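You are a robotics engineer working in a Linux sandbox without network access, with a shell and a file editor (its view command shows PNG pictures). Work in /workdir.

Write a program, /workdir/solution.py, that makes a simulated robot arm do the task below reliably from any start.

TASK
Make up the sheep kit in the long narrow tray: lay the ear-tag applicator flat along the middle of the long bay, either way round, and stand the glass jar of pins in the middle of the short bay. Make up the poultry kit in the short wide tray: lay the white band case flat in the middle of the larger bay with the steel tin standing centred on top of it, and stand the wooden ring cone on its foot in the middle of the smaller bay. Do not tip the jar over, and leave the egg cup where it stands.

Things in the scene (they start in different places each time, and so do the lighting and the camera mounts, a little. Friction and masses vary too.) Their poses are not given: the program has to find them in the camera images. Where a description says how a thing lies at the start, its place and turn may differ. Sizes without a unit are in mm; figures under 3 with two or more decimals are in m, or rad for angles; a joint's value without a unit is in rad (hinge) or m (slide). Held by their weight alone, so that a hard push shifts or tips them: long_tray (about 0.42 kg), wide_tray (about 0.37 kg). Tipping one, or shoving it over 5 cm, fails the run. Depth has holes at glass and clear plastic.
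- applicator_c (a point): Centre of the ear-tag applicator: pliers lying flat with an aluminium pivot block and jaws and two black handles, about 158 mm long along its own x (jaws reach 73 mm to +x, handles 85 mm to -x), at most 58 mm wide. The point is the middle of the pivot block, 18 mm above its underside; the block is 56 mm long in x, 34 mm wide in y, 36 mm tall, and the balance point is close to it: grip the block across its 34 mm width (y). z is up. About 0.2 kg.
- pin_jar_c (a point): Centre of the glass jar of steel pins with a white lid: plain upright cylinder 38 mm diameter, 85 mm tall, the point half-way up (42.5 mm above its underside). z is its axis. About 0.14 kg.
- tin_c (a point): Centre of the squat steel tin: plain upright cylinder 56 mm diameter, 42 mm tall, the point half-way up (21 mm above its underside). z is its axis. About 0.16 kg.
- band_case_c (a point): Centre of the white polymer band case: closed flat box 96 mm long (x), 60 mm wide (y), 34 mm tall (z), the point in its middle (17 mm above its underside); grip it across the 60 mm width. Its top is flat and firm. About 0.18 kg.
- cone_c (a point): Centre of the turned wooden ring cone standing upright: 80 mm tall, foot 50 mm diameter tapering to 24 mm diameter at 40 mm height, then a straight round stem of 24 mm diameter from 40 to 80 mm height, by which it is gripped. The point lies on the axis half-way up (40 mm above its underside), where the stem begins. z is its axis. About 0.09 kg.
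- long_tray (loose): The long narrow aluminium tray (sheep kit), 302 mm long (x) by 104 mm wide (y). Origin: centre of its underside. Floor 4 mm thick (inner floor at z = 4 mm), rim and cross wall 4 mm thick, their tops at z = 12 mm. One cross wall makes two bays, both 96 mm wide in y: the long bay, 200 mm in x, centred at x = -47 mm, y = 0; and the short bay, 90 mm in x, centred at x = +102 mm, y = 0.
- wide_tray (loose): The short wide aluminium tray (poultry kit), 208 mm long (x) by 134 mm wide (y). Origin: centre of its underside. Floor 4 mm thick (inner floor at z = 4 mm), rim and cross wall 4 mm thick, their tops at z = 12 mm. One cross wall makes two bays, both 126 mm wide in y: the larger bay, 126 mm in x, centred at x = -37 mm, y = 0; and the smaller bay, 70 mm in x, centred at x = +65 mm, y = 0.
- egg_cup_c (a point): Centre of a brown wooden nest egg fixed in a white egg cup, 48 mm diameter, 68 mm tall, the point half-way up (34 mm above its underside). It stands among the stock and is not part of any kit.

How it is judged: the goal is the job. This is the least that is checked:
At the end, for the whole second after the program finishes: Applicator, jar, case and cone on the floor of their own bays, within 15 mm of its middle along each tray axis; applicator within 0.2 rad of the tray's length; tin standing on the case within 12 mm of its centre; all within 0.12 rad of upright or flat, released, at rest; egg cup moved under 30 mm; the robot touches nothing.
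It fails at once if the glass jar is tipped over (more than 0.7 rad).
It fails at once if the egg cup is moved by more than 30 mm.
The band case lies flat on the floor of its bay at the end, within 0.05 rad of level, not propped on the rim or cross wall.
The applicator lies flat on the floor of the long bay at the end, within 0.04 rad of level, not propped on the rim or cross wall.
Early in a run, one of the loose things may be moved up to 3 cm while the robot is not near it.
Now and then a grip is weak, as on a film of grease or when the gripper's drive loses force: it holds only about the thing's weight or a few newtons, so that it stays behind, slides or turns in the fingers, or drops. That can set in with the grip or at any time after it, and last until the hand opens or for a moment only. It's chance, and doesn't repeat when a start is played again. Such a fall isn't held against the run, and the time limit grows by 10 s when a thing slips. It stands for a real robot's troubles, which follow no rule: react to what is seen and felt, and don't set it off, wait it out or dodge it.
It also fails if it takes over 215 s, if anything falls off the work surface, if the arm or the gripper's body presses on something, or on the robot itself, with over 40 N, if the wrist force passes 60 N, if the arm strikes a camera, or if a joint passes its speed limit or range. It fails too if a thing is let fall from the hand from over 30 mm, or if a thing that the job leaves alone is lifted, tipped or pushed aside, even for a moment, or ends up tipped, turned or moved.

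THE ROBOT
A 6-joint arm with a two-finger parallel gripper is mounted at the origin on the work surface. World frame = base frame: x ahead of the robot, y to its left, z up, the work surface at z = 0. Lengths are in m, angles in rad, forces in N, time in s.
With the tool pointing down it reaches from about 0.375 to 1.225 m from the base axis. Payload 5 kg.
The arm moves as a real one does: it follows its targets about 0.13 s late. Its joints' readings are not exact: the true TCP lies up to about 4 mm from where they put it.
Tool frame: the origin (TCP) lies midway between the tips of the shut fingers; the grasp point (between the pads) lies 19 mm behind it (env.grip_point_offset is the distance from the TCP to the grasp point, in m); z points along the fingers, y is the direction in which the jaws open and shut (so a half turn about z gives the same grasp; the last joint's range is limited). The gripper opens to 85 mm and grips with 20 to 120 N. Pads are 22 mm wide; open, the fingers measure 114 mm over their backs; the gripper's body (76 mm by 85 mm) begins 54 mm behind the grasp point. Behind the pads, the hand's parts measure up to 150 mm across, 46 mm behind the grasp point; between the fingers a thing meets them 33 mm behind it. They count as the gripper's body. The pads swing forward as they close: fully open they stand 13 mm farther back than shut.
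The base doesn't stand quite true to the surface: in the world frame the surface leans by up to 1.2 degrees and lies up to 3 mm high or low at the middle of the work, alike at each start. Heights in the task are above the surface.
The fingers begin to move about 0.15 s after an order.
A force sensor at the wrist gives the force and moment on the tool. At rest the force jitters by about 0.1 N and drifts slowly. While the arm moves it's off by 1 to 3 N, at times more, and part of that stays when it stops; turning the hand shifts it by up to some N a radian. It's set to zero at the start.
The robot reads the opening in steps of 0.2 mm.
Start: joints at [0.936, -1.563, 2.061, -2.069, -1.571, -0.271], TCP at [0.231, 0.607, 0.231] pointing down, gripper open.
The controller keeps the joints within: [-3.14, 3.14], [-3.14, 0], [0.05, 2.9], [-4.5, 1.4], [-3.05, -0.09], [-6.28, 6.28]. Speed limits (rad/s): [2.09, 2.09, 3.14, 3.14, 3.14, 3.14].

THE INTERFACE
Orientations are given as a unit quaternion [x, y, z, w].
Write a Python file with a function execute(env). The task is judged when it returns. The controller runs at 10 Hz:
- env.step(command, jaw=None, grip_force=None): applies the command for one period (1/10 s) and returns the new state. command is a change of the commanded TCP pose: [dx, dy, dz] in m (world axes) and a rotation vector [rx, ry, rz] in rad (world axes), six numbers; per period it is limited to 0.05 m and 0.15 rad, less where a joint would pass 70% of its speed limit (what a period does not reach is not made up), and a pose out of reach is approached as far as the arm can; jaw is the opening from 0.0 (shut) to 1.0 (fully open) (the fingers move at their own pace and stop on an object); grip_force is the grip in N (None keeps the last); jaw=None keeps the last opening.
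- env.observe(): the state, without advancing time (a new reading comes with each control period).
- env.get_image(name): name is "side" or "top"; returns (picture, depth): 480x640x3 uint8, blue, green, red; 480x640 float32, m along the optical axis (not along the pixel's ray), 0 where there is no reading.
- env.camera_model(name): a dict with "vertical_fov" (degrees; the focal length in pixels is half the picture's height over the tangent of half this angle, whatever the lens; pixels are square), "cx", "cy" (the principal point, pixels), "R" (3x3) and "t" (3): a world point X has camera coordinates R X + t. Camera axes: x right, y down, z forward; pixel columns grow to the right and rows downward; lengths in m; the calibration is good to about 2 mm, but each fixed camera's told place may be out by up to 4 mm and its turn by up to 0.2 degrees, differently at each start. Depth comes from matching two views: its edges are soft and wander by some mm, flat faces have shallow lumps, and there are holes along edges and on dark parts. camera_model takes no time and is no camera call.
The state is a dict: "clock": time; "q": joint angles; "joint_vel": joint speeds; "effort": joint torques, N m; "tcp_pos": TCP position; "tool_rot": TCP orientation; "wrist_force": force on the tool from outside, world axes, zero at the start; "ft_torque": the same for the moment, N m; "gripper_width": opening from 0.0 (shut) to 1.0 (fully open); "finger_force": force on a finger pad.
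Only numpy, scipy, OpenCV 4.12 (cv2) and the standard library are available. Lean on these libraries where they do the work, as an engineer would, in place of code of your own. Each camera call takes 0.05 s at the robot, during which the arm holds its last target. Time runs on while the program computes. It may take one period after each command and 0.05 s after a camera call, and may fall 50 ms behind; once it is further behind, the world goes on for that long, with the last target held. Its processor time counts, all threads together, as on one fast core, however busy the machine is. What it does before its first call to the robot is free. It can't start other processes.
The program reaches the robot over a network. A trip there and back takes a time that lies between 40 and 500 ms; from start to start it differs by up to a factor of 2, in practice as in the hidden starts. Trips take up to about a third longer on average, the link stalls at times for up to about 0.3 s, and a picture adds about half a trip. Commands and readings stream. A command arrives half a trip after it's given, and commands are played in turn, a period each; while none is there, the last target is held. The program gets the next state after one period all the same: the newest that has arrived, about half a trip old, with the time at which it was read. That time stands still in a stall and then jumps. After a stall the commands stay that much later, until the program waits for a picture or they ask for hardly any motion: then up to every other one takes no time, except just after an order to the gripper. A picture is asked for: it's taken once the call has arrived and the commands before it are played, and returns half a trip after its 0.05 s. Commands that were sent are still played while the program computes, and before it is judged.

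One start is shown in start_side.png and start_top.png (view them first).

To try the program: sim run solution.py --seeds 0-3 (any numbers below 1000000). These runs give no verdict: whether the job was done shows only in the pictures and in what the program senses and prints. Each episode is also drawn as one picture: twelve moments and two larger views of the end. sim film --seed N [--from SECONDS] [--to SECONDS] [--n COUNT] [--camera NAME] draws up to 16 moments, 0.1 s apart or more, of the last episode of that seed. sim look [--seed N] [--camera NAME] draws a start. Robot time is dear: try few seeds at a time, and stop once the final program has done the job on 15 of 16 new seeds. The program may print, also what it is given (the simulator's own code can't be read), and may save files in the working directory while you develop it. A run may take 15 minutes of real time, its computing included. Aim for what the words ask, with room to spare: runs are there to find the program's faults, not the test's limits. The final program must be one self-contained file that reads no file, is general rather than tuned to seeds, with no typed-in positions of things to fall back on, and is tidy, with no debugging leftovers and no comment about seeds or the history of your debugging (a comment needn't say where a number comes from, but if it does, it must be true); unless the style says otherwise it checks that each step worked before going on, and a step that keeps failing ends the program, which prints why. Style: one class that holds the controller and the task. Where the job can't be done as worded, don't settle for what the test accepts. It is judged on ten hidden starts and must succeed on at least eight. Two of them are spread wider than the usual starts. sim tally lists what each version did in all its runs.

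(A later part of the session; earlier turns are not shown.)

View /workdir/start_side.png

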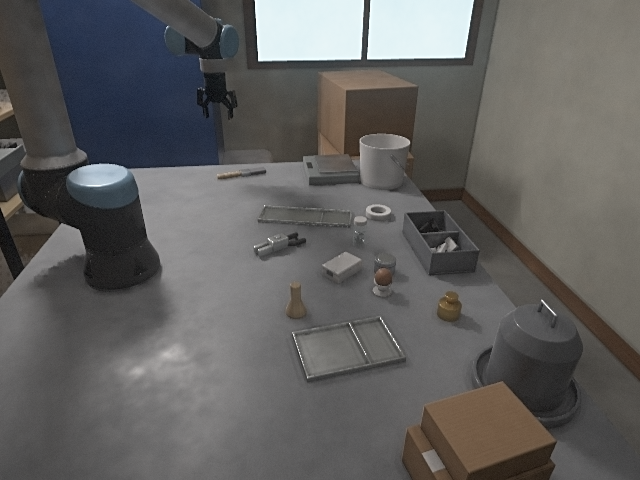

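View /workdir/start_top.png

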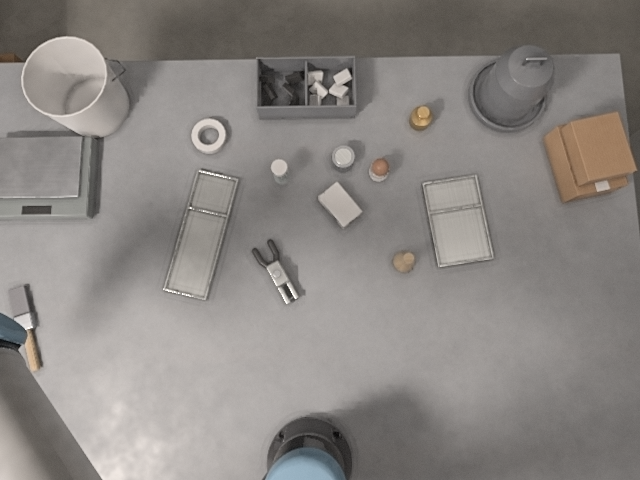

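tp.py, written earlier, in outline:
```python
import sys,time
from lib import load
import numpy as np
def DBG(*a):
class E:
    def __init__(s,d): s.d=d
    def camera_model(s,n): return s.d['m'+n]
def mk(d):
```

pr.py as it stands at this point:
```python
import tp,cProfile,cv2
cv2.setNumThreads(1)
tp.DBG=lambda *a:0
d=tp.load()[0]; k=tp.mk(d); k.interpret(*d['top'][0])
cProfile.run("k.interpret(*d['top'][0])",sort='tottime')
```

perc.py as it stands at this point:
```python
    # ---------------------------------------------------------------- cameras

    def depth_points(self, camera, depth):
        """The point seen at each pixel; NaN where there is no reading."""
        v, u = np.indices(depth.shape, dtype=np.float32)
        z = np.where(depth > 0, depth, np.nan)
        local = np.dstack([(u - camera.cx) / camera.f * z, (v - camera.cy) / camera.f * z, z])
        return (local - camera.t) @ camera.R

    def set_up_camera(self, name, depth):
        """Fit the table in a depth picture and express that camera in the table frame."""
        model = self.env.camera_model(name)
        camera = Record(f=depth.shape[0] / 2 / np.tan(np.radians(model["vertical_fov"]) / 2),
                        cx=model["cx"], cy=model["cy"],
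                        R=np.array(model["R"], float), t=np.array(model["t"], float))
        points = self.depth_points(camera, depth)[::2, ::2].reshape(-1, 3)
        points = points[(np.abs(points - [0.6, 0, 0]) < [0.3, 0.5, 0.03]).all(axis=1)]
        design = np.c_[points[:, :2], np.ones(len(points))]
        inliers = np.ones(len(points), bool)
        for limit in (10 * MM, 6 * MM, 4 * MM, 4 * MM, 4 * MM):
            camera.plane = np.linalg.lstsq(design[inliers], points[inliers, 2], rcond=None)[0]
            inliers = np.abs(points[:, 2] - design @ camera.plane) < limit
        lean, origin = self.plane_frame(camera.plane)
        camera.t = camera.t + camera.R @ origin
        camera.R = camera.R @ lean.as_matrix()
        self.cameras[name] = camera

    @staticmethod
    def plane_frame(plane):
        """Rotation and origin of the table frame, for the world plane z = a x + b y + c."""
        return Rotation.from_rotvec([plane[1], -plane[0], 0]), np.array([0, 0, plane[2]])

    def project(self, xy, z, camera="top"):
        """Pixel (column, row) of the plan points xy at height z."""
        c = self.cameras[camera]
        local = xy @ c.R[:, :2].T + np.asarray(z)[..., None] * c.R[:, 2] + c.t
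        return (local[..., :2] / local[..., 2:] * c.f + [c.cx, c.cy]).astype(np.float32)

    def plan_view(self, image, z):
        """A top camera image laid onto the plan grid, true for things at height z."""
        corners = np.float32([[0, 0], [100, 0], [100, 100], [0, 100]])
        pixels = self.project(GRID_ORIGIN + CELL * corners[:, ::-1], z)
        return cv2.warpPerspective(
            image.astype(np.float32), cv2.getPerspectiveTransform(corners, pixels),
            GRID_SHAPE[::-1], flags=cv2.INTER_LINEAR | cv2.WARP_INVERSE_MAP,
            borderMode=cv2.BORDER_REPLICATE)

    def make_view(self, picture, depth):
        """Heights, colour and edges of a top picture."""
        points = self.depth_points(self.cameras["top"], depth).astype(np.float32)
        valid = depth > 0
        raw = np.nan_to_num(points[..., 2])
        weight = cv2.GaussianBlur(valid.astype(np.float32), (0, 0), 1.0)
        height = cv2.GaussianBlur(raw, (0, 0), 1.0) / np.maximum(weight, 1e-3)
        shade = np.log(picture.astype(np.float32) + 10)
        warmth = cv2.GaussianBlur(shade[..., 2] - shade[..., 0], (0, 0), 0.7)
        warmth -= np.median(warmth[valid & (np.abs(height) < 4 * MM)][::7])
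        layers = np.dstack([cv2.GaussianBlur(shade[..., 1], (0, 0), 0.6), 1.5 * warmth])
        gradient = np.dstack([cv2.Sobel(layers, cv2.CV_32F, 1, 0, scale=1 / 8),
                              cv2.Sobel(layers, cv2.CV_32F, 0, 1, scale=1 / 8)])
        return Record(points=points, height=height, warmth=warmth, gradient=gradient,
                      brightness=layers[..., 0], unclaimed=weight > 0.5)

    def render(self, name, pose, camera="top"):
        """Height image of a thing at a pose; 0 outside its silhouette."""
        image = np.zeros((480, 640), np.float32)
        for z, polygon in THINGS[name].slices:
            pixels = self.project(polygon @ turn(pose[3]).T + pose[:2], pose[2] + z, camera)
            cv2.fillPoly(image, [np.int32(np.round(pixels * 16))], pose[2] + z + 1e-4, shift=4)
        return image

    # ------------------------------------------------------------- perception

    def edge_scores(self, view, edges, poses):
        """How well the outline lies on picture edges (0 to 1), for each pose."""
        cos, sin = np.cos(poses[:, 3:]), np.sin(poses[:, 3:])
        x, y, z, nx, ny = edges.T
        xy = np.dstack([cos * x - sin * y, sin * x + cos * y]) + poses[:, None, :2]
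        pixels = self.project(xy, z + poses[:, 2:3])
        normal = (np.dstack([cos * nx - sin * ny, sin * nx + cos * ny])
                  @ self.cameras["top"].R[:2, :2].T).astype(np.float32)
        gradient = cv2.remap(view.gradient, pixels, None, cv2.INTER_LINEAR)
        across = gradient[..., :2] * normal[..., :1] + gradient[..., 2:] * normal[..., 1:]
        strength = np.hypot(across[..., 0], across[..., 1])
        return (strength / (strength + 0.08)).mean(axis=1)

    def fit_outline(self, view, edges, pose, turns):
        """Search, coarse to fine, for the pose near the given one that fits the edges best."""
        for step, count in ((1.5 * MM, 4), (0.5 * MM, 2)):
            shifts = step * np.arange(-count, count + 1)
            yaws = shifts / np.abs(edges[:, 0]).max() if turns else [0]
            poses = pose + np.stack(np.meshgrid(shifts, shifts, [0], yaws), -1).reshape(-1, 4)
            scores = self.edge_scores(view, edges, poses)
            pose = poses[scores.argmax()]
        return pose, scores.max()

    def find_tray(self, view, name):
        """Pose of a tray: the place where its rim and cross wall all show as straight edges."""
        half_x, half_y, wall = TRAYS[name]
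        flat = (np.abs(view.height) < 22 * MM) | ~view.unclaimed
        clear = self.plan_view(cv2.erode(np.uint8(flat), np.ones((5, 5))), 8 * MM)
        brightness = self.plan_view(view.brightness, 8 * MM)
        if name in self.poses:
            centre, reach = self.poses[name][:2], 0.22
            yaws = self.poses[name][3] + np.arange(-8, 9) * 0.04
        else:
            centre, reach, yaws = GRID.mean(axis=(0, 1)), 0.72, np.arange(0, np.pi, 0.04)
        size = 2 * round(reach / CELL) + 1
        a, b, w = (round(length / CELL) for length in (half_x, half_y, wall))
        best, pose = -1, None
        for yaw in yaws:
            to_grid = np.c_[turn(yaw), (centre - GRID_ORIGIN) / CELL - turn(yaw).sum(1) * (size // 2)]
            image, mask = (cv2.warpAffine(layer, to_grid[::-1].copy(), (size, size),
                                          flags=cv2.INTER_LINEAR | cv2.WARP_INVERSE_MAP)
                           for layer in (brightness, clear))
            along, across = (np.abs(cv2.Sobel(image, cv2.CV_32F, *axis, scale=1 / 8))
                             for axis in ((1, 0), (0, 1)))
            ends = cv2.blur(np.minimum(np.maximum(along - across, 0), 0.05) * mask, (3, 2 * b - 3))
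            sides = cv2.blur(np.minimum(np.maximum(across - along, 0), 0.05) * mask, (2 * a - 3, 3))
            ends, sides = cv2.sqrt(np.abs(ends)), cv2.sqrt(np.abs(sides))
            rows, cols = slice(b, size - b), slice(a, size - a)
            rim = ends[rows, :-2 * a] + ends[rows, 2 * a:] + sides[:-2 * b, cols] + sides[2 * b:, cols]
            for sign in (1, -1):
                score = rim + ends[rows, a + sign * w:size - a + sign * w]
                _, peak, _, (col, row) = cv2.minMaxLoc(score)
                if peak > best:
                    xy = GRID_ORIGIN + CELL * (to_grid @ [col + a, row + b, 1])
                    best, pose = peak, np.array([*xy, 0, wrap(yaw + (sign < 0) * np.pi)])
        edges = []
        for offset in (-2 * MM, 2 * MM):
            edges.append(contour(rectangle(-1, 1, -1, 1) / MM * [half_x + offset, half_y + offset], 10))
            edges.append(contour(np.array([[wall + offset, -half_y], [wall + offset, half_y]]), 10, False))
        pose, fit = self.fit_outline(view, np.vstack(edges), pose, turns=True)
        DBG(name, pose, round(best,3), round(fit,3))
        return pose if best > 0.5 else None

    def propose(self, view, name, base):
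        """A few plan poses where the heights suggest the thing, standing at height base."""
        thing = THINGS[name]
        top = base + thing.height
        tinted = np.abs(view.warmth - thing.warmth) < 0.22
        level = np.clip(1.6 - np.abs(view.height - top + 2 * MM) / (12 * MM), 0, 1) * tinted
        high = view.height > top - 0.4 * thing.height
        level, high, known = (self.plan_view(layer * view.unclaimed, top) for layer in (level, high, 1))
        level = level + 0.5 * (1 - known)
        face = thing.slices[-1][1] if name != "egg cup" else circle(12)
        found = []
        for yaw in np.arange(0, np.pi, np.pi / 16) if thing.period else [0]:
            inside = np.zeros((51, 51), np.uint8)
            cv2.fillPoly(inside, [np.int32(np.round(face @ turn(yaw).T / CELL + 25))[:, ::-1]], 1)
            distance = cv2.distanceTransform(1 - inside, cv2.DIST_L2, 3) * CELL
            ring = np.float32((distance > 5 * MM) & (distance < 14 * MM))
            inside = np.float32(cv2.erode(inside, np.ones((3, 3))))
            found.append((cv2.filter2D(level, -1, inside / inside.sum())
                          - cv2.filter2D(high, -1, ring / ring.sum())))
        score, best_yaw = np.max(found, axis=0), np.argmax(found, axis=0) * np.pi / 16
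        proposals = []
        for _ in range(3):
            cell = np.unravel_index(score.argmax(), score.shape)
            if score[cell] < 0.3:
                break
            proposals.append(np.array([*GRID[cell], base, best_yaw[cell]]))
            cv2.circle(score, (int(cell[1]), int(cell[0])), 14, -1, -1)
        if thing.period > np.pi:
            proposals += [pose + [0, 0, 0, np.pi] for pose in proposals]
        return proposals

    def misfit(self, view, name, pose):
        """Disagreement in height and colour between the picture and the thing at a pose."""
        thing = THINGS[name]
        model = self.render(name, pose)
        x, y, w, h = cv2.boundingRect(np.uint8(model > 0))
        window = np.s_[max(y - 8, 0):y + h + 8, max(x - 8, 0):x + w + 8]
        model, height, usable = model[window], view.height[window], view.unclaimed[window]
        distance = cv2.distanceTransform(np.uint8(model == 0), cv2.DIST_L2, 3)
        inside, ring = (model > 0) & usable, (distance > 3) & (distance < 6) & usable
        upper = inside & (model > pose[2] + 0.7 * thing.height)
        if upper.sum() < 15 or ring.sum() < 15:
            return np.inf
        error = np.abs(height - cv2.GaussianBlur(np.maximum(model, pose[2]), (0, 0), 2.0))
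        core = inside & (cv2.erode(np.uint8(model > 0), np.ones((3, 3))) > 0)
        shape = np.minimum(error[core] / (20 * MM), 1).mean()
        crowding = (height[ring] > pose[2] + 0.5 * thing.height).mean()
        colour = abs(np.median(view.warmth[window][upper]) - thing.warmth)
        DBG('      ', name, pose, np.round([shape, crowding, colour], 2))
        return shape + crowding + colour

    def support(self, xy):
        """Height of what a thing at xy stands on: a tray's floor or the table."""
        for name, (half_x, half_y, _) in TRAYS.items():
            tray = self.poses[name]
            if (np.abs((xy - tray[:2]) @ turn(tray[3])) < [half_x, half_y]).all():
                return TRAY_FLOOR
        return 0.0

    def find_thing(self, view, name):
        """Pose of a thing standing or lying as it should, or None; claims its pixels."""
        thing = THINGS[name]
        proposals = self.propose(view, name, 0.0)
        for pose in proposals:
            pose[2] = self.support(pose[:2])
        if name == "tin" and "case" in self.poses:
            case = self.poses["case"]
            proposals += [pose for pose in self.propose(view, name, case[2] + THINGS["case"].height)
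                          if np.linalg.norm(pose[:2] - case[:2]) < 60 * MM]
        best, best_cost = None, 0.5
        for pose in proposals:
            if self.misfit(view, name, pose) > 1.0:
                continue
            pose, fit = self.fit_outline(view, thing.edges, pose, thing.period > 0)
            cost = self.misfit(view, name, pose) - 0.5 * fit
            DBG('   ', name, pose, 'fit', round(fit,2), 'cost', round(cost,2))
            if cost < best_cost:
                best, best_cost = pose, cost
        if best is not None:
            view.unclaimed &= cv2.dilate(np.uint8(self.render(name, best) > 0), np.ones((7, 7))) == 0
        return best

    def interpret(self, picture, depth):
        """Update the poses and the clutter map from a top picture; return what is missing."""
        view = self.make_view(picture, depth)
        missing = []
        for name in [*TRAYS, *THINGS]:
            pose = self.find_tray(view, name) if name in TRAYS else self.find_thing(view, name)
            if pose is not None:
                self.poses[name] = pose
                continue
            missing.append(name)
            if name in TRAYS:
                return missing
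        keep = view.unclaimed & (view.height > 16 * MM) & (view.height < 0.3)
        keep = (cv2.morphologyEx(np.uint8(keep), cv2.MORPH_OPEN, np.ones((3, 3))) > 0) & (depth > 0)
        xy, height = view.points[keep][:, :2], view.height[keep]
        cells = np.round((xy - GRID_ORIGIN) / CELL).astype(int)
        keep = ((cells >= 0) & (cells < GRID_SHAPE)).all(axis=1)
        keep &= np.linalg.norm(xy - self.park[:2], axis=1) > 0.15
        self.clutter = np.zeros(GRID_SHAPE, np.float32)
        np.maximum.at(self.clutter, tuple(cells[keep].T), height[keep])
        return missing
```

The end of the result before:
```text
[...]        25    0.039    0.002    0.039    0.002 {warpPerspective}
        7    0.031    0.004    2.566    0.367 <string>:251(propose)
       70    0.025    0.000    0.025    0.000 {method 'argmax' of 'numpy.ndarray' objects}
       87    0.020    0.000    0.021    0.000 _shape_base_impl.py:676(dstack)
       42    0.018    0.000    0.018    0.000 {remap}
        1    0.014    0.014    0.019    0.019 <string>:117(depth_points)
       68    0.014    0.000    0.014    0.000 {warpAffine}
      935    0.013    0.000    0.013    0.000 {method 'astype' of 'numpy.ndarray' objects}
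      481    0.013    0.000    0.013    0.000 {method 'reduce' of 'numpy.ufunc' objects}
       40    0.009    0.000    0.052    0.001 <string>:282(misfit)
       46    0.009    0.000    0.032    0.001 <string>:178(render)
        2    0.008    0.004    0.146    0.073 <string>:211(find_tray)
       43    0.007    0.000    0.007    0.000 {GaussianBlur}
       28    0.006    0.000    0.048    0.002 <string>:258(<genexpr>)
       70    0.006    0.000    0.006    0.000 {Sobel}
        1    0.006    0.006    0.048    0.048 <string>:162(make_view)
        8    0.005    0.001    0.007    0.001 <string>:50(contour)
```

```bash
cd /workdir; cat > v3.py <<'E'
import tp,cv2,numpy as np
from tp import *
tp.DBG=lambda *a:0
rows=[]
for d in load():
    k=mk(d); im=d['top'][0][0]; v=k.make_view(*d['top'][0]); row=[]
    for n in TRAYS:
        p=k.find_tray(v,n); a=TRAYS[n][0]+.02
        g=np.stack(np.meshgrid(np.arange(-a,a,.0007),np.arange(-.085,.085,.0007)),-1)
        o=cv2.remap(im,k.project(g@turn(p[3]).T+p[:2],.012),None,cv2.INTER_CUBIC); row.append(o)
    rows.append(np.hstack(row))
cv2.imwrite('m.png',np.hstack([np.vstack(rows[:5]),np.vstack(rows[5:])]))
E
python3 v3.py
```

View /workdir/m.png

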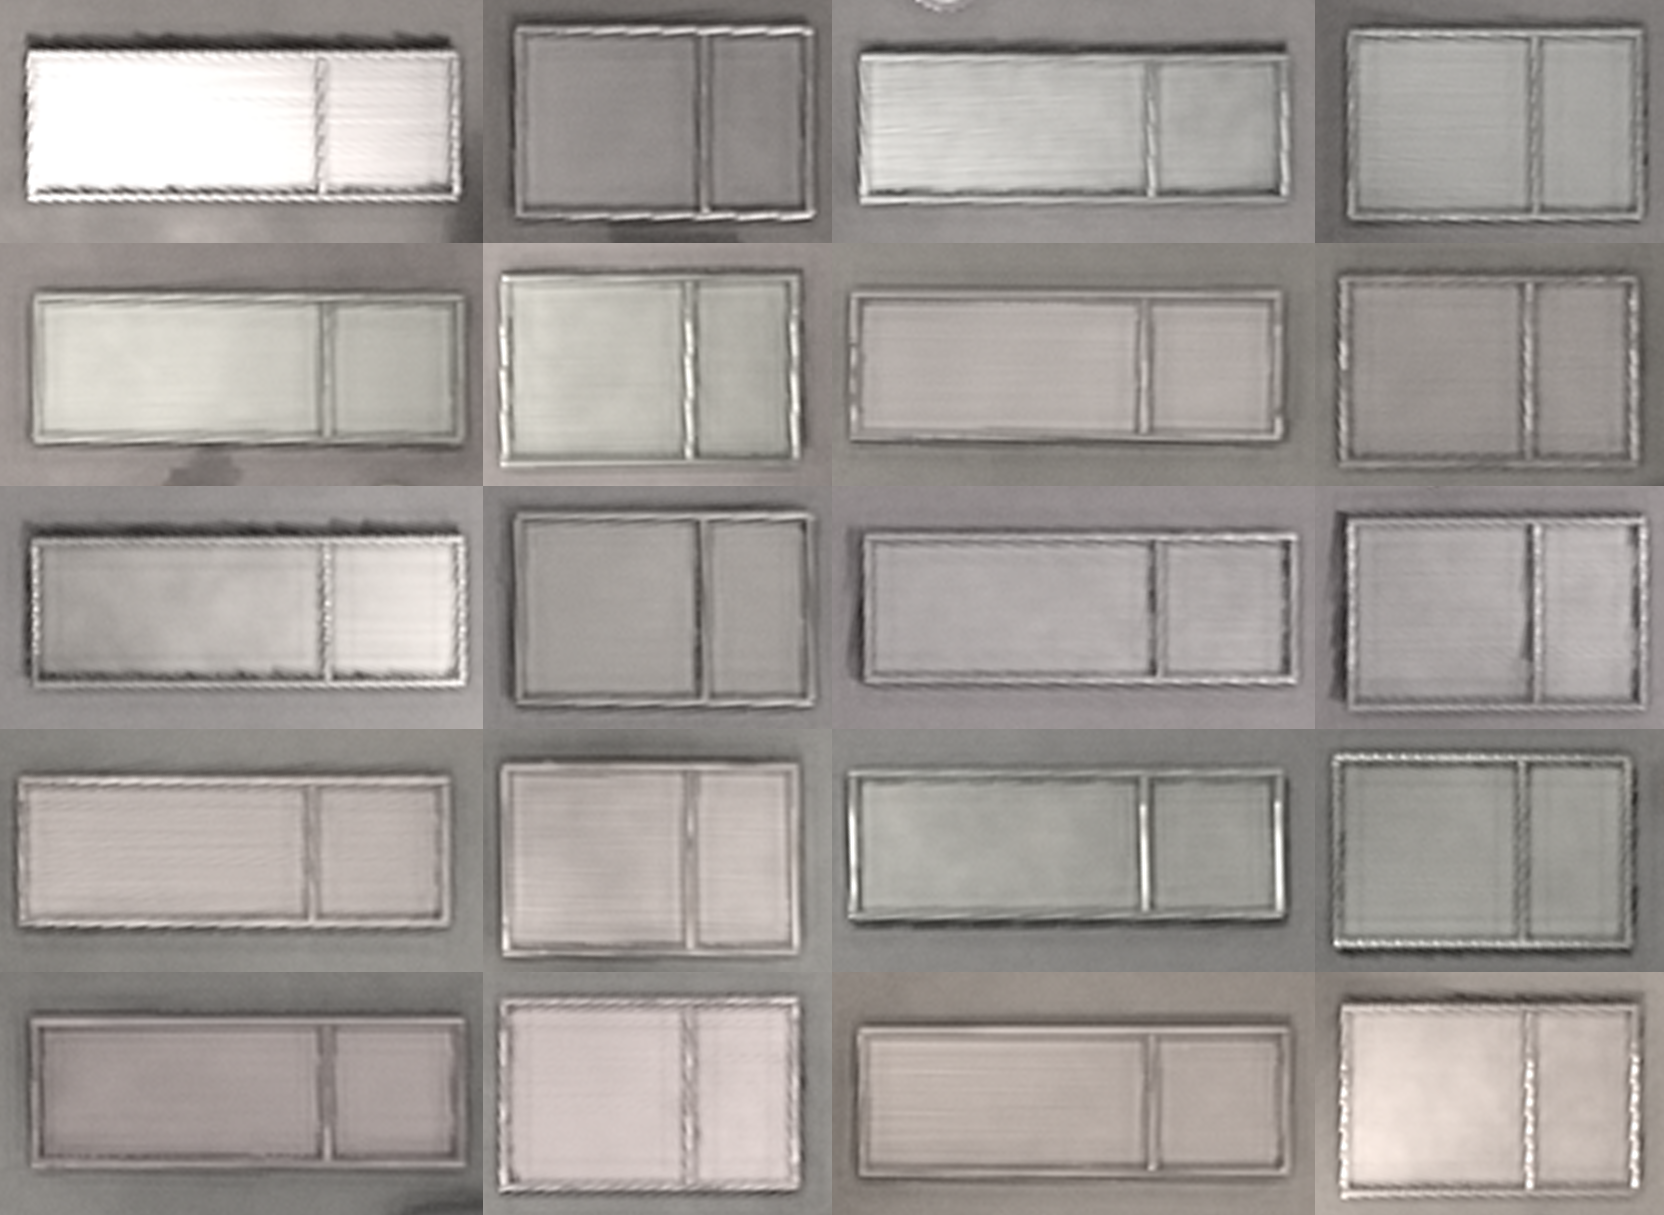

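```bash
cd /workdir; python3 - <<'E'
s=open('perc.py').read()
def R(a,b):
    global s
    assert a in s,a
    s=s.replace(a,b)
R('''    def edge_scores(self, view, edges, poses):
        """How well the outline lies on picture edges (0 to 1), for each pose."""''','''    def edge_scores(self, view, edges, poses, bright):
        """How well the outline lies on picture edges (up to 1), for each pose.

        With bright set, the picture must also get darker along the outline's normals.
        """''')
R('''        strength = np.hypot(across[..., 0], across[..., 1])
        return (strength / (strength + 0.08)).mean(axis=1)''','''        strength = -across[..., 0] if bright else np.hypot(across[..., 0], across[..., 1])
        return (strength / (np.abs(strength) + 0.08)).mean(axis=1)''')
R("def fit_outline(self, view, edges, pose, turns):","def fit_outline(self, view, edges, pose, turns, bright=False):")
R("((1.5 * MM, 4), (0.5 * MM, 2))","((1.8 * MM, 5), (0.6 * MM, 2), (0.3 * MM, 1))")
R("yaws = shifts / np.abs(edges[:, 0]).max() if turns else [0]","yaws = 1.5 * shifts / np.abs(edges[:, 0]).max() if turns else [0]")
R("self.edge_scores(view, edges, poses)","self.edge_scores(view, edges, poses, bright)")
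i=s.index("        edges = []\n"); j=s.index("        DBG(name, pose, round(best")
s=s[:i]+'''        ridge = np.vstack([contour(rectangle(-1, 1, -1, 1) / MM * [half_x, half_y], 11),
                           contour(np.array([[wall, -half_y], [wall, half_y]]), 11, closed=False)])
        flanks = np.vstack([ridge[::2], ridge[1::2] * [1, 1, 1, -1, -1]])
        flanks[:, :2] += 2.5 * MM * flanks[:, 3:]
        pose, fit = self.fit_outline(view, flanks, pose, turns=True, bright=True)
'''+s[j:]
R('''        tinted = np.abs(view.warmth - thing.warmth) < 0.22
        level = np.clip(1.6 - np.abs(view.height - top + 2 * MM) / (12 * MM), 0, 1) * tinted
''','''        tinted = np.abs(view.warmth - thing.warmth) < 0.2
        sag = thing.height / 3 if thing.warmth else 0  # depth rounds off the narrow wooden tops
        error = np.abs(view.height - np.clip(view.height, top - sag, top))
        level = np.clip(1.7 - error / (12 * MM), 0, 1) * tinted
''')
R('''        level = level + 0.5 * (1 - known)
''','''        level = level + 0.25 * (1 - known)
''')
R('''            found.append((cv2.filter2D(level, -1, inside / inside.sum())
                          - cv2.filter2D(high, -1, ring / ring.sum())))
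''','''            found.append(cv2.matchTemplate(level, inside / inside.sum(), cv2.TM_CCORR)
                         - cv2.matchTemplate(high, ring / ring.sum(), cv2.TM_CCORR))
''')
R("*GRID[cell], base","*GRID[cell] + 25 * CELL, base")
R('''        layers = np.dstack(''','''        redness = cv2.GaussianBlur(shade[..., 2] - shade[..., 1], (0, 0), 0.7)
        redness -= np.median(redness[table][::7])
        layers = np.dstack(''')
R("        warmth -= np.median(warmth[valid & (np.abs(height) < 4 * MM)][::7])","        table = valid & (np.abs(height) < 4 * MM)\n        warmth -= np.median(warmth[table][::7])")
R("warmth=warmth, gradient","warmth=warmth, redness=redness, gradient")
R('''        DBG('      ', name, pose, np.round([shape, crowding, colour], 2))
        return shape + crowding + colour''','''        hue = np.median((view.redness - view.warmth / 2)[window][upper])
        DBG('      ', name, pose, np.round([shape, crowding, colour, hue], 3))
        return shape + crowding + colour + 3 * max(0, -hue - 0.03)''')
open('perc.py','w').write(s)
E
export OPENBLAS_NUM_THREADS=1; python3 tp.py | grep -vE "cost 0\.[5-9]|cost 1" ; python3 tp.py -v | grep -E "^      .*(egg|cone)" | head -40; python3 v3.py; python3 pr.py | head -15
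```

View /workdir/m.png

```text
===== 0
long tray [ 0.6036  0.3968  0.     -0.1505] 1.028 0.391
wide tray [ 0.4331 -0.3048  0.      0.0714] 1.005 0.599
    jar [ 0.4563 -0.0672  0.      0.    ] fit 0.71 cost -0.08
    cone [ 0.7614 -0.2328  0.      0.    ] fit 0.48 cost 0.47
    cone [0.6555 0.1641 0.     0.    ] fit 0.56 cost 0.08
    cone [ 0.6195 -0.0195  0.      0.    ] fit 0.42 cost 0.46
    egg cup [ 0.7557 -0.2286  0.      0.    ] fit 0.56 cost 0.4
    egg cup [ 0.6225 -0.0246  0.      0.    ] fit 0.67 cost 0.24
    tin [ 0.6279 -0.1335  0.      0.    ] fit 0.49 cost -0.12
    tin [0.5727 0.1728 0.     0.    ] fit 0.45 cost 0.41
    case [ 0.4389 -0.1689  0.      0.1307] fit 0.77 cost -0.1
    applicator [0.5784 0.1761 0.     1.4168] fit 0.66 cost -0.01
    applicator [0.5787 0.1755 0.     4.5213] fit 0.48 cost 0.23
[] 1.5893473625183105
rep 0.6435031890869141 {'long tray': [0.0, 0.0, 0.0], 'wide tray': [0.1, -0.1, -0.0], 'jar': [0.0, 0.0, 0.0], 'cone': [0.0, 0.0, 0.0], 'egg cup': [-3.0, -0.0, 0.0], 'tin': [0.0, 0.0, 0.0], 'case': [0.0, 0.0, 0.0], 'applicator': [0.0, 0.0, 0.0]}
===== 1
long tray [ 0.5156 -0.2445  0.      0.0051] 0.967 0.328
wide tray [0.4089 0.3989 0.     0.0585] 0.985 0.466
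    jar [ 0.5967 -0.1341  0.      0.    ] fit 0.63 cost 0.08
    cone [0.7002 0.0978 0.     0.    ] fit 0.55 cost 0.05
    cone [ 0.7809 -0.1962  0.      0.    ] fit 0.49 cost 0.39
    cone [ 0.4548 -0.135   0.      0.    ] fit 0.52 cost 0.38
    egg cup [ 0.7809 -0.1959  0.      0.    ] fit 0.57 cost 0.37
    egg cup [ 0.4524 -0.1332  0.      0.    ] fit 0.69 cost -0.06
    tin [0.591 0.018 0.    0.   ] fit 0.5 cost -0.0
    case [0.4878 0.213  0.     1.5432] fit 0.71 cost -0.13
    applicator [0.5442 0.0954 0.     0.2069] fit 0.59 cost 0.04
    applicator [0.5472 0.0939 0.     3.3009] fit 0.47 cost 0.26
[] 1.9719386100769043
rep 0.841768741607666 {'long tray': [0.0, -0.0, 3.0], 'wide tray': [-0.1, 0.1, -0.0], 'jar': [-0.0, 0.0, 0.0], 'cone': [-0.0, -0.3, 0.0], 'egg cup': [0.0, 0.0, 0.0], 'tin': [0.0, 0.0, 0.0], 'case': [-0.0, -0.3, -9.4], 'applicator': [0.0, 0.0, 0.0]}
===== 2
long tray [ 0.3949  0.3495  0.     -0.2054] 0.988 0.484
wide tray [ 0.4939 -0.4197  0.      0.0615] 1.013 0.438
    jar [0.642  0.0672 0.     0.    ] fit 0.64 cost -0.03
    cone [0.5835 0.1401 0.     0.    ] fit 0.51 cost 0.26
    cone [0.5163 0.0129 0.     0.    ] fit 0.59 cost 0.04
    egg cup [ 0.7959 -0.2436  0.      0.    ] fit 0.63 cost 0.41
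    egg cup [0.5838 0.144  0.     0.    ] fit 0.69 cost -0.01
    tin [0.4125 0.207  0.     0.    ] fit 0.5 cost 0.07
    tin [ 0.3687 -0.2154  0.      0.    ] fit 0.46 cost 0.47
    case [ 0.5313 -0.1665  0.      0.6635] fit 0.69 cost -0.16
    applicator [ 0.3738 -0.2154  0.      1.3586] fit 0.64 cost -0.02
    applicator [ 0.3735 -0.2163  0.      4.5743] fit 0.49 cost 0.26
[] 1.487549066543579
rep 0.6978189945220947 {'long tray': [-0.0, 0.0, 0.0], 'wide tray': [-0.2, 0.0, 0.0], 'jar': [0.0, 0.0, 0.0], 'cone': [0.0, 0.0, 0.0], 'egg cup': [0.0, 0.0, 0.0], 'tin': [0.0, 0.0, 0.0], 'case': [0.0, 0.0, 0.0], 'applicator': [0.0, 0.0, 0.0]}
===== 3
long tray [ 0.5349 -0.4563  0.      0.0919] 0.955 0.502
wide tray [0.4483 0.2329 0.     0.0099] 0.96 0.376
    jar [ 0.7116 -0.1149  0.      0.    ] fit 0.65 cost 0.07
    cone [ 0.5799 -0.1947  0.      0.    ] fit 0.59 cost -0.03
    egg cup [ 0.7725 -0.2073  0.      0.    ] fit 0.57 cost 0.35
    egg cup [ 0.4668 -0.0111  0.      0.    ] fit 0.74 cost -0.0
    tin [0.4701 0.0807 0.     0.    ] fit 0.55 cost 0.07
    case [0.6546 0.2307 0.     2.7395] fit 0.7 cost -0.18
    applicator [0.5721 0.0048 0.     1.603 ] fit 0.63 cost -0.01
    applicator [0.5724 0.0045 0.     4.734 ] fit 0.47 cost 0.2
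[] 1.5555107593536377
rep 0.616008996963501 {'long tray': [-0.0, -0.0, 0.0], 'wide tray': [-0.0, 0.1, 0.0], 'jar': [0.0, 0.0, 0.0], 'cone': [0.0, 0.0, 0.0], 'egg cup': [-0.3, -0.3, 0.0], 'tin': [0.0, 0.3, 0.0], 'case': [0.0, 0.0, 0.0], 'applicator': [-1.2, 2.4, -21.6]}
===== 4
long tray [0.4568 0.4275 0.     0.0711] 0.96 0.485
wide tray [ 0.4655 -0.2753  0.      0.2056] 0.975 0.326
    jar [0.4776 0.0279 0.     0.    ] fit 0.64 cost -0.13
    cone [ 0.5835 -0.1302  0.      0.    ] fit 0.59 cost -0.01
    cone [ 0.6852 -0.0015  0.      0.    ] fit 0.5 cost 0.26
    egg cup [ 0.7605 -0.228   0.      0.    ] fit 0.63 cost 0.3
    egg cup [ 0.6837 -0.0021  0.      0.    ] fit 0.68 cost 0.04
    tin [0.4503 0.147  0.     0.    ] fit 0.53 cost 0.02
    tin [0.6021 0.2514 0.     0.    ] fit 0.45 cost 0.49
    case [ 0.564  -0.0186  0.      1.4588] fit 0.7 cost -0.17
    applicator [0.6066 0.2568 0.     2.6955] fit 0.49 cost 0.12
    applicator [0.6075 0.2538 0.     5.8318] fit 0.63 cost -0.09
[] 1.5651721954345703
rep 0.7092835903167725 {'long tray': [-0.2, -0.1, -0.0], 'wide tray': [0.1, -0.3, 0.0], 'jar': [0.0, 0.3, 0.0], 'cone': [-0.0, 0.0, 0.0], 'egg cup': [0.0, 0.0, 0.0], 'tin': [0.0, 0.0, 0.0], 'case': [0.0, 0.0, 0.0], 'applicator': [-0.0, 0.0, 0.0]}
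===== 5
long tray [0.574  0.3121 0.     0.0992] 0.952 0.416
wide tray [ 0.3808 -0.2961  0.     -0.1502] 0.978 0.387
    jar [ 0.6783 -0.0918  0.      0.    ] fit 0.68 cost -0.1
    cone [ 0.5505 -0.2007  0.      0.    ] fit 0.55 cost 0.09
    cone [ 0.7926 -0.2439  0.      0.    ] fit 0.49 cost 0.42
    cone [0.6135 0.1833 0.     0.    ] fit 0.47 cost 0.29
    egg cup [ 0.8016 -0.2469  0.      0.    ] fit 0.58 cost 0.25
    egg cup [0.6144 0.1824 0.     0.    ] fit 0.69 cost 0.03
    tin [0.4914 0.1863 0.     0.    ] fit 0.55 cost -0.07
    tin [ 0.4656 -0.0549  0.      0.    ] fit 0.49 cost 0.35
    case [0.6585 0.1047 0.     0.2708] fit 0.75 cost -0.15
    applicator [ 0.4638 -0.0525  0.      1.2527] fit 0.64 cost -0.09
    applicator [ 0.4647 -0.0546  0.      4.426 ] fit 0.51 cost 0.19
[] 1.4822072982788086
rep 0.6231753826141357 {'long tray': [0.0, 0.0, -0.0], 'wide tray': [0.2, -0.0, -3.1], 'jar': [0.0, 0.0, 0.0], 'cone': [0.0, -0.0, 0.0], 'egg cup': [0.0, -0.0, 0.0], 'tin': [0.0, 0.0, 0.0], 'case': [0.0, 0.0, 0.5], 'applicator': [0.0, -0.9, 10.6]}
===== 6
long tray [ 0.4337 -0.3495  0.     -0.0364] 0.954 0.387
wide tray [0.5767 0.3986 0.     0.2369] 0.947 0.477
    jar [0.6729 0.0666 0.     0.    ] fit 0.65 cost 0.1
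    cone [ 0.7524 -0.222   0.      0.    ] fit 0.47 cost 0.45
    cone [0.5634 0.1572 0.     0.    ] fit 0.51 cost 0.31
    cone [0.7032 0.1335 0.     0.    ] fit 0.45 cost 0.27
    egg cup [ 0.7452 -0.2196  0.      0.    ] fit 0.53 cost 0.27
    tin [ 0.6231 -0.1977  0.      0.    ] fit 0.46 cost 0.04
    tin [ 0.4467 -0.1179  0.      0.    ] fit 0.42 cost 0.35
    case [0.5178 0.0375 0.     0.7948] fit 0.69 cost -0.12
    applicator [ 0.4431 -0.1194  0.      2.2768] fit 0.58 cost -0.03
    applicator [ 0.444  -0.1197  0.      5.4396] fit 0.45 cost 0.16
[] 1.5291311740875244
rep 1.1278369426727295 {'long tray': [0.2, -0.2, -0.0], 'wide tray': [0.1, -0.0, 0.0], 'jar': [0.3, 0.0, 0.0], 'cone': [-139.8, 23.7, 0.0], 'egg cup': [-47.4, 351.0, 0.0], 'tin': [0.0, 0.0, 0.0], 'case': [-0.3, 0.0, 0.0], 'applicator': [-0.0, 0.3, 4.8]}
===== 7
long tray [ 0.4941 -0.3007  0.     -0.1254] 0.986 0.501
wide tray [ 0.4483  0.3953  0.     -0.1459] 1.014 0.499
    jar [ 0.5892 -0.1065  0.      0.    ] fit 0.68 cost 0.06
    cone [ 0.6216 -0.1764  0.      0.    ] fit 0.53 cost 0.38
    cone [ 0.6453 -0.0579  0.      0.    ] fit 0.58 cost 0.0
    egg cup [ 0.7743 -0.2112  0.      0.    ] fit 0.63 cost 0.41
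    egg cup [ 0.6156 -0.1755  0.      0.    ] fit 0.67 cost 0.16
    tin [ 0.5019 -0.0423  0.      0.    ] fit 0.53 cost -0.07
    tin [0.5244 0.1686 0.     0.    ] fit 0.47 cost 0.33
    case [0.4107 0.2559 0.     2.59  ] fit 0.71 cost -0.19
    applicator [0.5265 0.1704 0.     2.3668] fit 0.53 cost 0.13
    applicator [0.5307 0.1707 0.     5.5772] fit 0.64 cost -0.08
[] 3.029787302017212
rep 0.8757195472717285 {'long tray': [0.1, -0.1, 1.4], 'wide tray': [-0.2, -0.3, -0.0], 'jar': [0.0, 0.0, 0.0], 'cone': [0.0, 0.0, 0.0], 'egg cup': [0.3, -0.0, 0.0], 'tin': [0.0, 0.0, 0.0], 'case': [0.0, 0.0, 0.0], 'applicator': [-0.9, 0.9, -5.3]}
===== 8
long tray [ 0.5646 -0.4163  0.      0.0519] 1.024 0.519
wide tray [ 0.4224  0.2317  0.     -0.2031] 0.978 0.483
    jar [ 0.4623 -0.0066  0.      0.    ] fit 0.68 cost -0.03
    cone [0.6525 0.1398 0.     0.    ] fit 0.47 cost 0.38
    cone [0.57   0.1611 0.     0.    ] fit 0.57 cost 0.01
    egg cup [ 0.7464 -0.2034  0.      0.    ] fit 0.66 cost 0.42
    egg cup [0.6531 0.1386 0.     0.    ] fit 0.68 cost -0.14
    tin [ 0.6822 -0.0426  0.      0.    ] fit 0.61 cost -0.09
    case [ 0.6153 -0.2253  0.      2.5619] fit 0.71 cost -0.12
    case [0.93   0.0042 0.     1.5994] fit 0.47 cost 0.48
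    applicator [ 0.4854 -0.1518  0.      1.0082] fit 0.47 cost 0.18
    applicator [ 0.4833 -0.1533  0.      4.1445] fit 0.64 cost -0.09
[] 1.812706708908081
rep 0.602536678314209 {'long tray': [-0.0, 0.0, 0.0], 'wide tray': [0.1, 0.0, -0.0], 'jar': [0.0, 0.0, 0.0], 'cone': [0.0, 0.0, 0.0], 'egg cup': [0.0, 0.0, 0.0], 'tin': [-0.0, 0.0, 0.0], 'case': [-0.3, 0.0, 0.0], 'applicator': [1.5, 0.9, -10.6]}
===== 9
long tray [ 0.5666 -0.279   0.     -0.0659] 0.939 0.464
wide tray [ 0.5353  0.4259  0.     -0.1588] 0.968 0.439
    jar [ 0.5457 -0.0276  0.      0.    ] fit 0.68 cost -0.0
    cone [0.456  0.1005 0.     0.    ] fit 0.53 cost 0.36
    cone [ 0.7008 -0.0075  0.      0.    ] fit 0.5 cost 0.18
    cone [ 0.786  -0.2148  0.      0.    ] fit 0.48 cost 0.48
    egg cup [ 0.7905 -0.216   0.      0.    ] fit 0.57 cost 0.35
    egg cup [0.4536 0.0987 0.     0.    ] fit 0.68 cost 0.07
    tin [ 0.6528 -0.1401  0.      0.    ] fit 0.49 cost -0.06
    case [ 0.4395 -0.078   0.      1.9635] fit 0.74 cost -0.28
    applicator [0.5361 0.1908 0.     2.1916] fit 0.5 cost 0.1
    applicator [0.5376 0.192  0.     5.3544] fit 0.61 cost -0.03
[] 1.5031630992889404
rep 0.7531068325042725 {'long tray': [-1.1, -13.0, -11.9], 'wide tray': [0.0, 0.1, -0.0], 'jar': [0.0, -0.0, 0.0], 'cone': [-0.3, 0.0, 0.0], 'egg cup': [0.0, 0.0, 0.0], 'tin': [0.3, -0.3, 0.0], 'case': [0.0, 0.0, 0.0], 'applicator': [-0.0, 0.3, 0.0]}
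       cone [ 0.753 -0.231  0.     0.   ] [ 0.439  0.     0.179 -0.072]
       cone [ 0.7614 -0.2328  0.      0.    ] [ 0.455  0.     0.148 -0.067]
       cone [0.645 0.162 0.    0.   ] [ 0.477  0.004  0.003 -0.019]
       cone [0.6555 0.1641 0.     0.    ] [ 0.329  0.     0.033 -0.012]
       cone [ 0.609 -0.021  0.     0.   ] [0.475 0.008 0.085 0.019]
       cone [ 0.6195 -0.0195  0.      0.    ] [0.585 0.    0.083 0.017]
       egg cup [ 0.753 -0.231  0.     0.   ] [ 0.547  0.     0.048 -0.07 ]
       egg cup [ 0.7557 -0.2286  0.      0.    ] [ 0.51   0.     0.048 -0.07 ]
       egg cup [ 0.612 -0.021  0.     0.   ] [0.421 0.    0.079 0.017]
       egg cup [ 0.6225 -0.0246  0.      0.    ] [0.53  0.    0.052 0.017]
       egg cup [ 0.597 -0.615  0.     0.   ] [ 0.829  0.234  0.09  -0.009]
       cone [0.696 0.099 0.    0.   ] [ 0.456  0.     0.037 -0.028]
       cone [0.7002 0.0978 0.     0.    ] [ 0.279  0.     0.042 -0.027]
       cone [ 0.777 -0.195  0.     0.   ] [ 0.499  0.     0.163 -0.07 ]
       cone [ 0.7809 -0.1962  0.      0.    ] [ 0.365  0.     0.153 -0.068]
       cone [ 0.453 -0.129  0.     0.   ] [0.36  0.    0.069 0.026]
       cone [ 0.4548 -0.135   0.      0.    ] [0.575 0.    0.069 0.026]
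       egg cup [ 0.78  -0.195  0.     0.   ] [ 0.558  0.     0.033 -0.068]
       egg cup [ 0.7809 -0.1959  0.      0.    ] [ 0.507  0.     0.033 -0.067]
       egg cup [ 0.453 -0.129  0.     0.   ] [0.282 0.    0.074 0.025]
       egg cup [ 0.4524 -0.1332  0.      0.    ] [0.211 0.    0.074 0.025]
       egg cup [ 0.585 -0.597  0.     0.   ] [ 0.819  0.244  0.12  -0.002]
       cone [0.579 0.135 0.    0.   ] [0.509 0.    0.078 0.021]
       cone [0.5835 0.1401 0.     0.    ] [0.451 0.    0.068 0.022]
       cone [0.507 0.012 0.    0.   ] [ 0.656  0.     0.002 -0.022]
       cone [0.5163 0.0129 0.     0.    ] [ 0.304  0.     0.028 -0.021]
       cone [ 0.783 -0.24   0.     0.   ] [ 0.385  0.     0.197 -0.087]
       cone [ 0.7905 -0.2397  0.      0.    ] [ 0.524  0.     0.163 -0.08 ]
       egg cup [ 0.786 -0.237  0.     0.   ] [ 0.482  0.     0.07  -0.084]
       egg cup [ 0.7959 -0.2436  0.      0.    ] [ 0.527  0.     0.048 -0.08 ]
       egg cup [0.582 0.138 0.    0.   ] [0.343 0.    0.074 0.02 ]
       egg cup [0.5838 0.144  0.     0.    ] [0.266 0.    0.069 0.021]
       egg cup [ 0.588 -0.612  0.     0.   ] [ 0.809  0.226  0.126 -0.009]
       cone [ 0.576 -0.189  0.     0.   ] [0.463 0.    0.021 0.013]
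       cone [ 0.5799 -0.1947  0.      0.    ] [0.233 0.    0.038 0.013]
       cone [ 0.759 -0.201  0.     0.   ] [ 0.426  0.     0.161 -0.073]
       cone [ 0.7683 -0.2067  0.      0.    ] [ 0.546  0.     0.125 -0.066]
       cone [ 0.459 -0.015  0.     0.   ] [0.431 0.004 0.166 0.042]
       cone [ 0.4695 -0.0099  0.      0.    ] [0.712 0.    0.156 0.043]
       egg cup [ 0.762 -0.198  0.     0.   ] [ 0.498  0.     0.029 -0.071]
         25178 function calls in 1.437 seconds

   Ordered by: internal time

   ncalls  tottime  percall  cumtime  percall filename:lineno(function)
       74    0.326    0.004    0.326    0.004 {matchTemplate}
       60    0.226    0.004    0.513    0.009 <string>:191(edge_scores)
      830    0.222    0.000    0.233    0.000 <string>:147(project)
       25    0.074    0.003    0.074    0.003 {warpPerspective}
       37    0.055    0.001    0.175    0.005 <string>:290(misfit)
       60    0.050    0.001    0.050    0.001 {remap}
      123    0.042    0.000    0.044    0.000 _shape_base_impl.py:676(dstack)
       85    0.039    0.000    0.039    0.000 {method 'argmax' of 'numpy.ndarray' objects}
        7    0.039    0.006    0.519    0.074 <string>:257(propose)
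      920    0.030    0.000    0.030    0.000 {method 'astype' of 'numpy.ndarray' objects}
```

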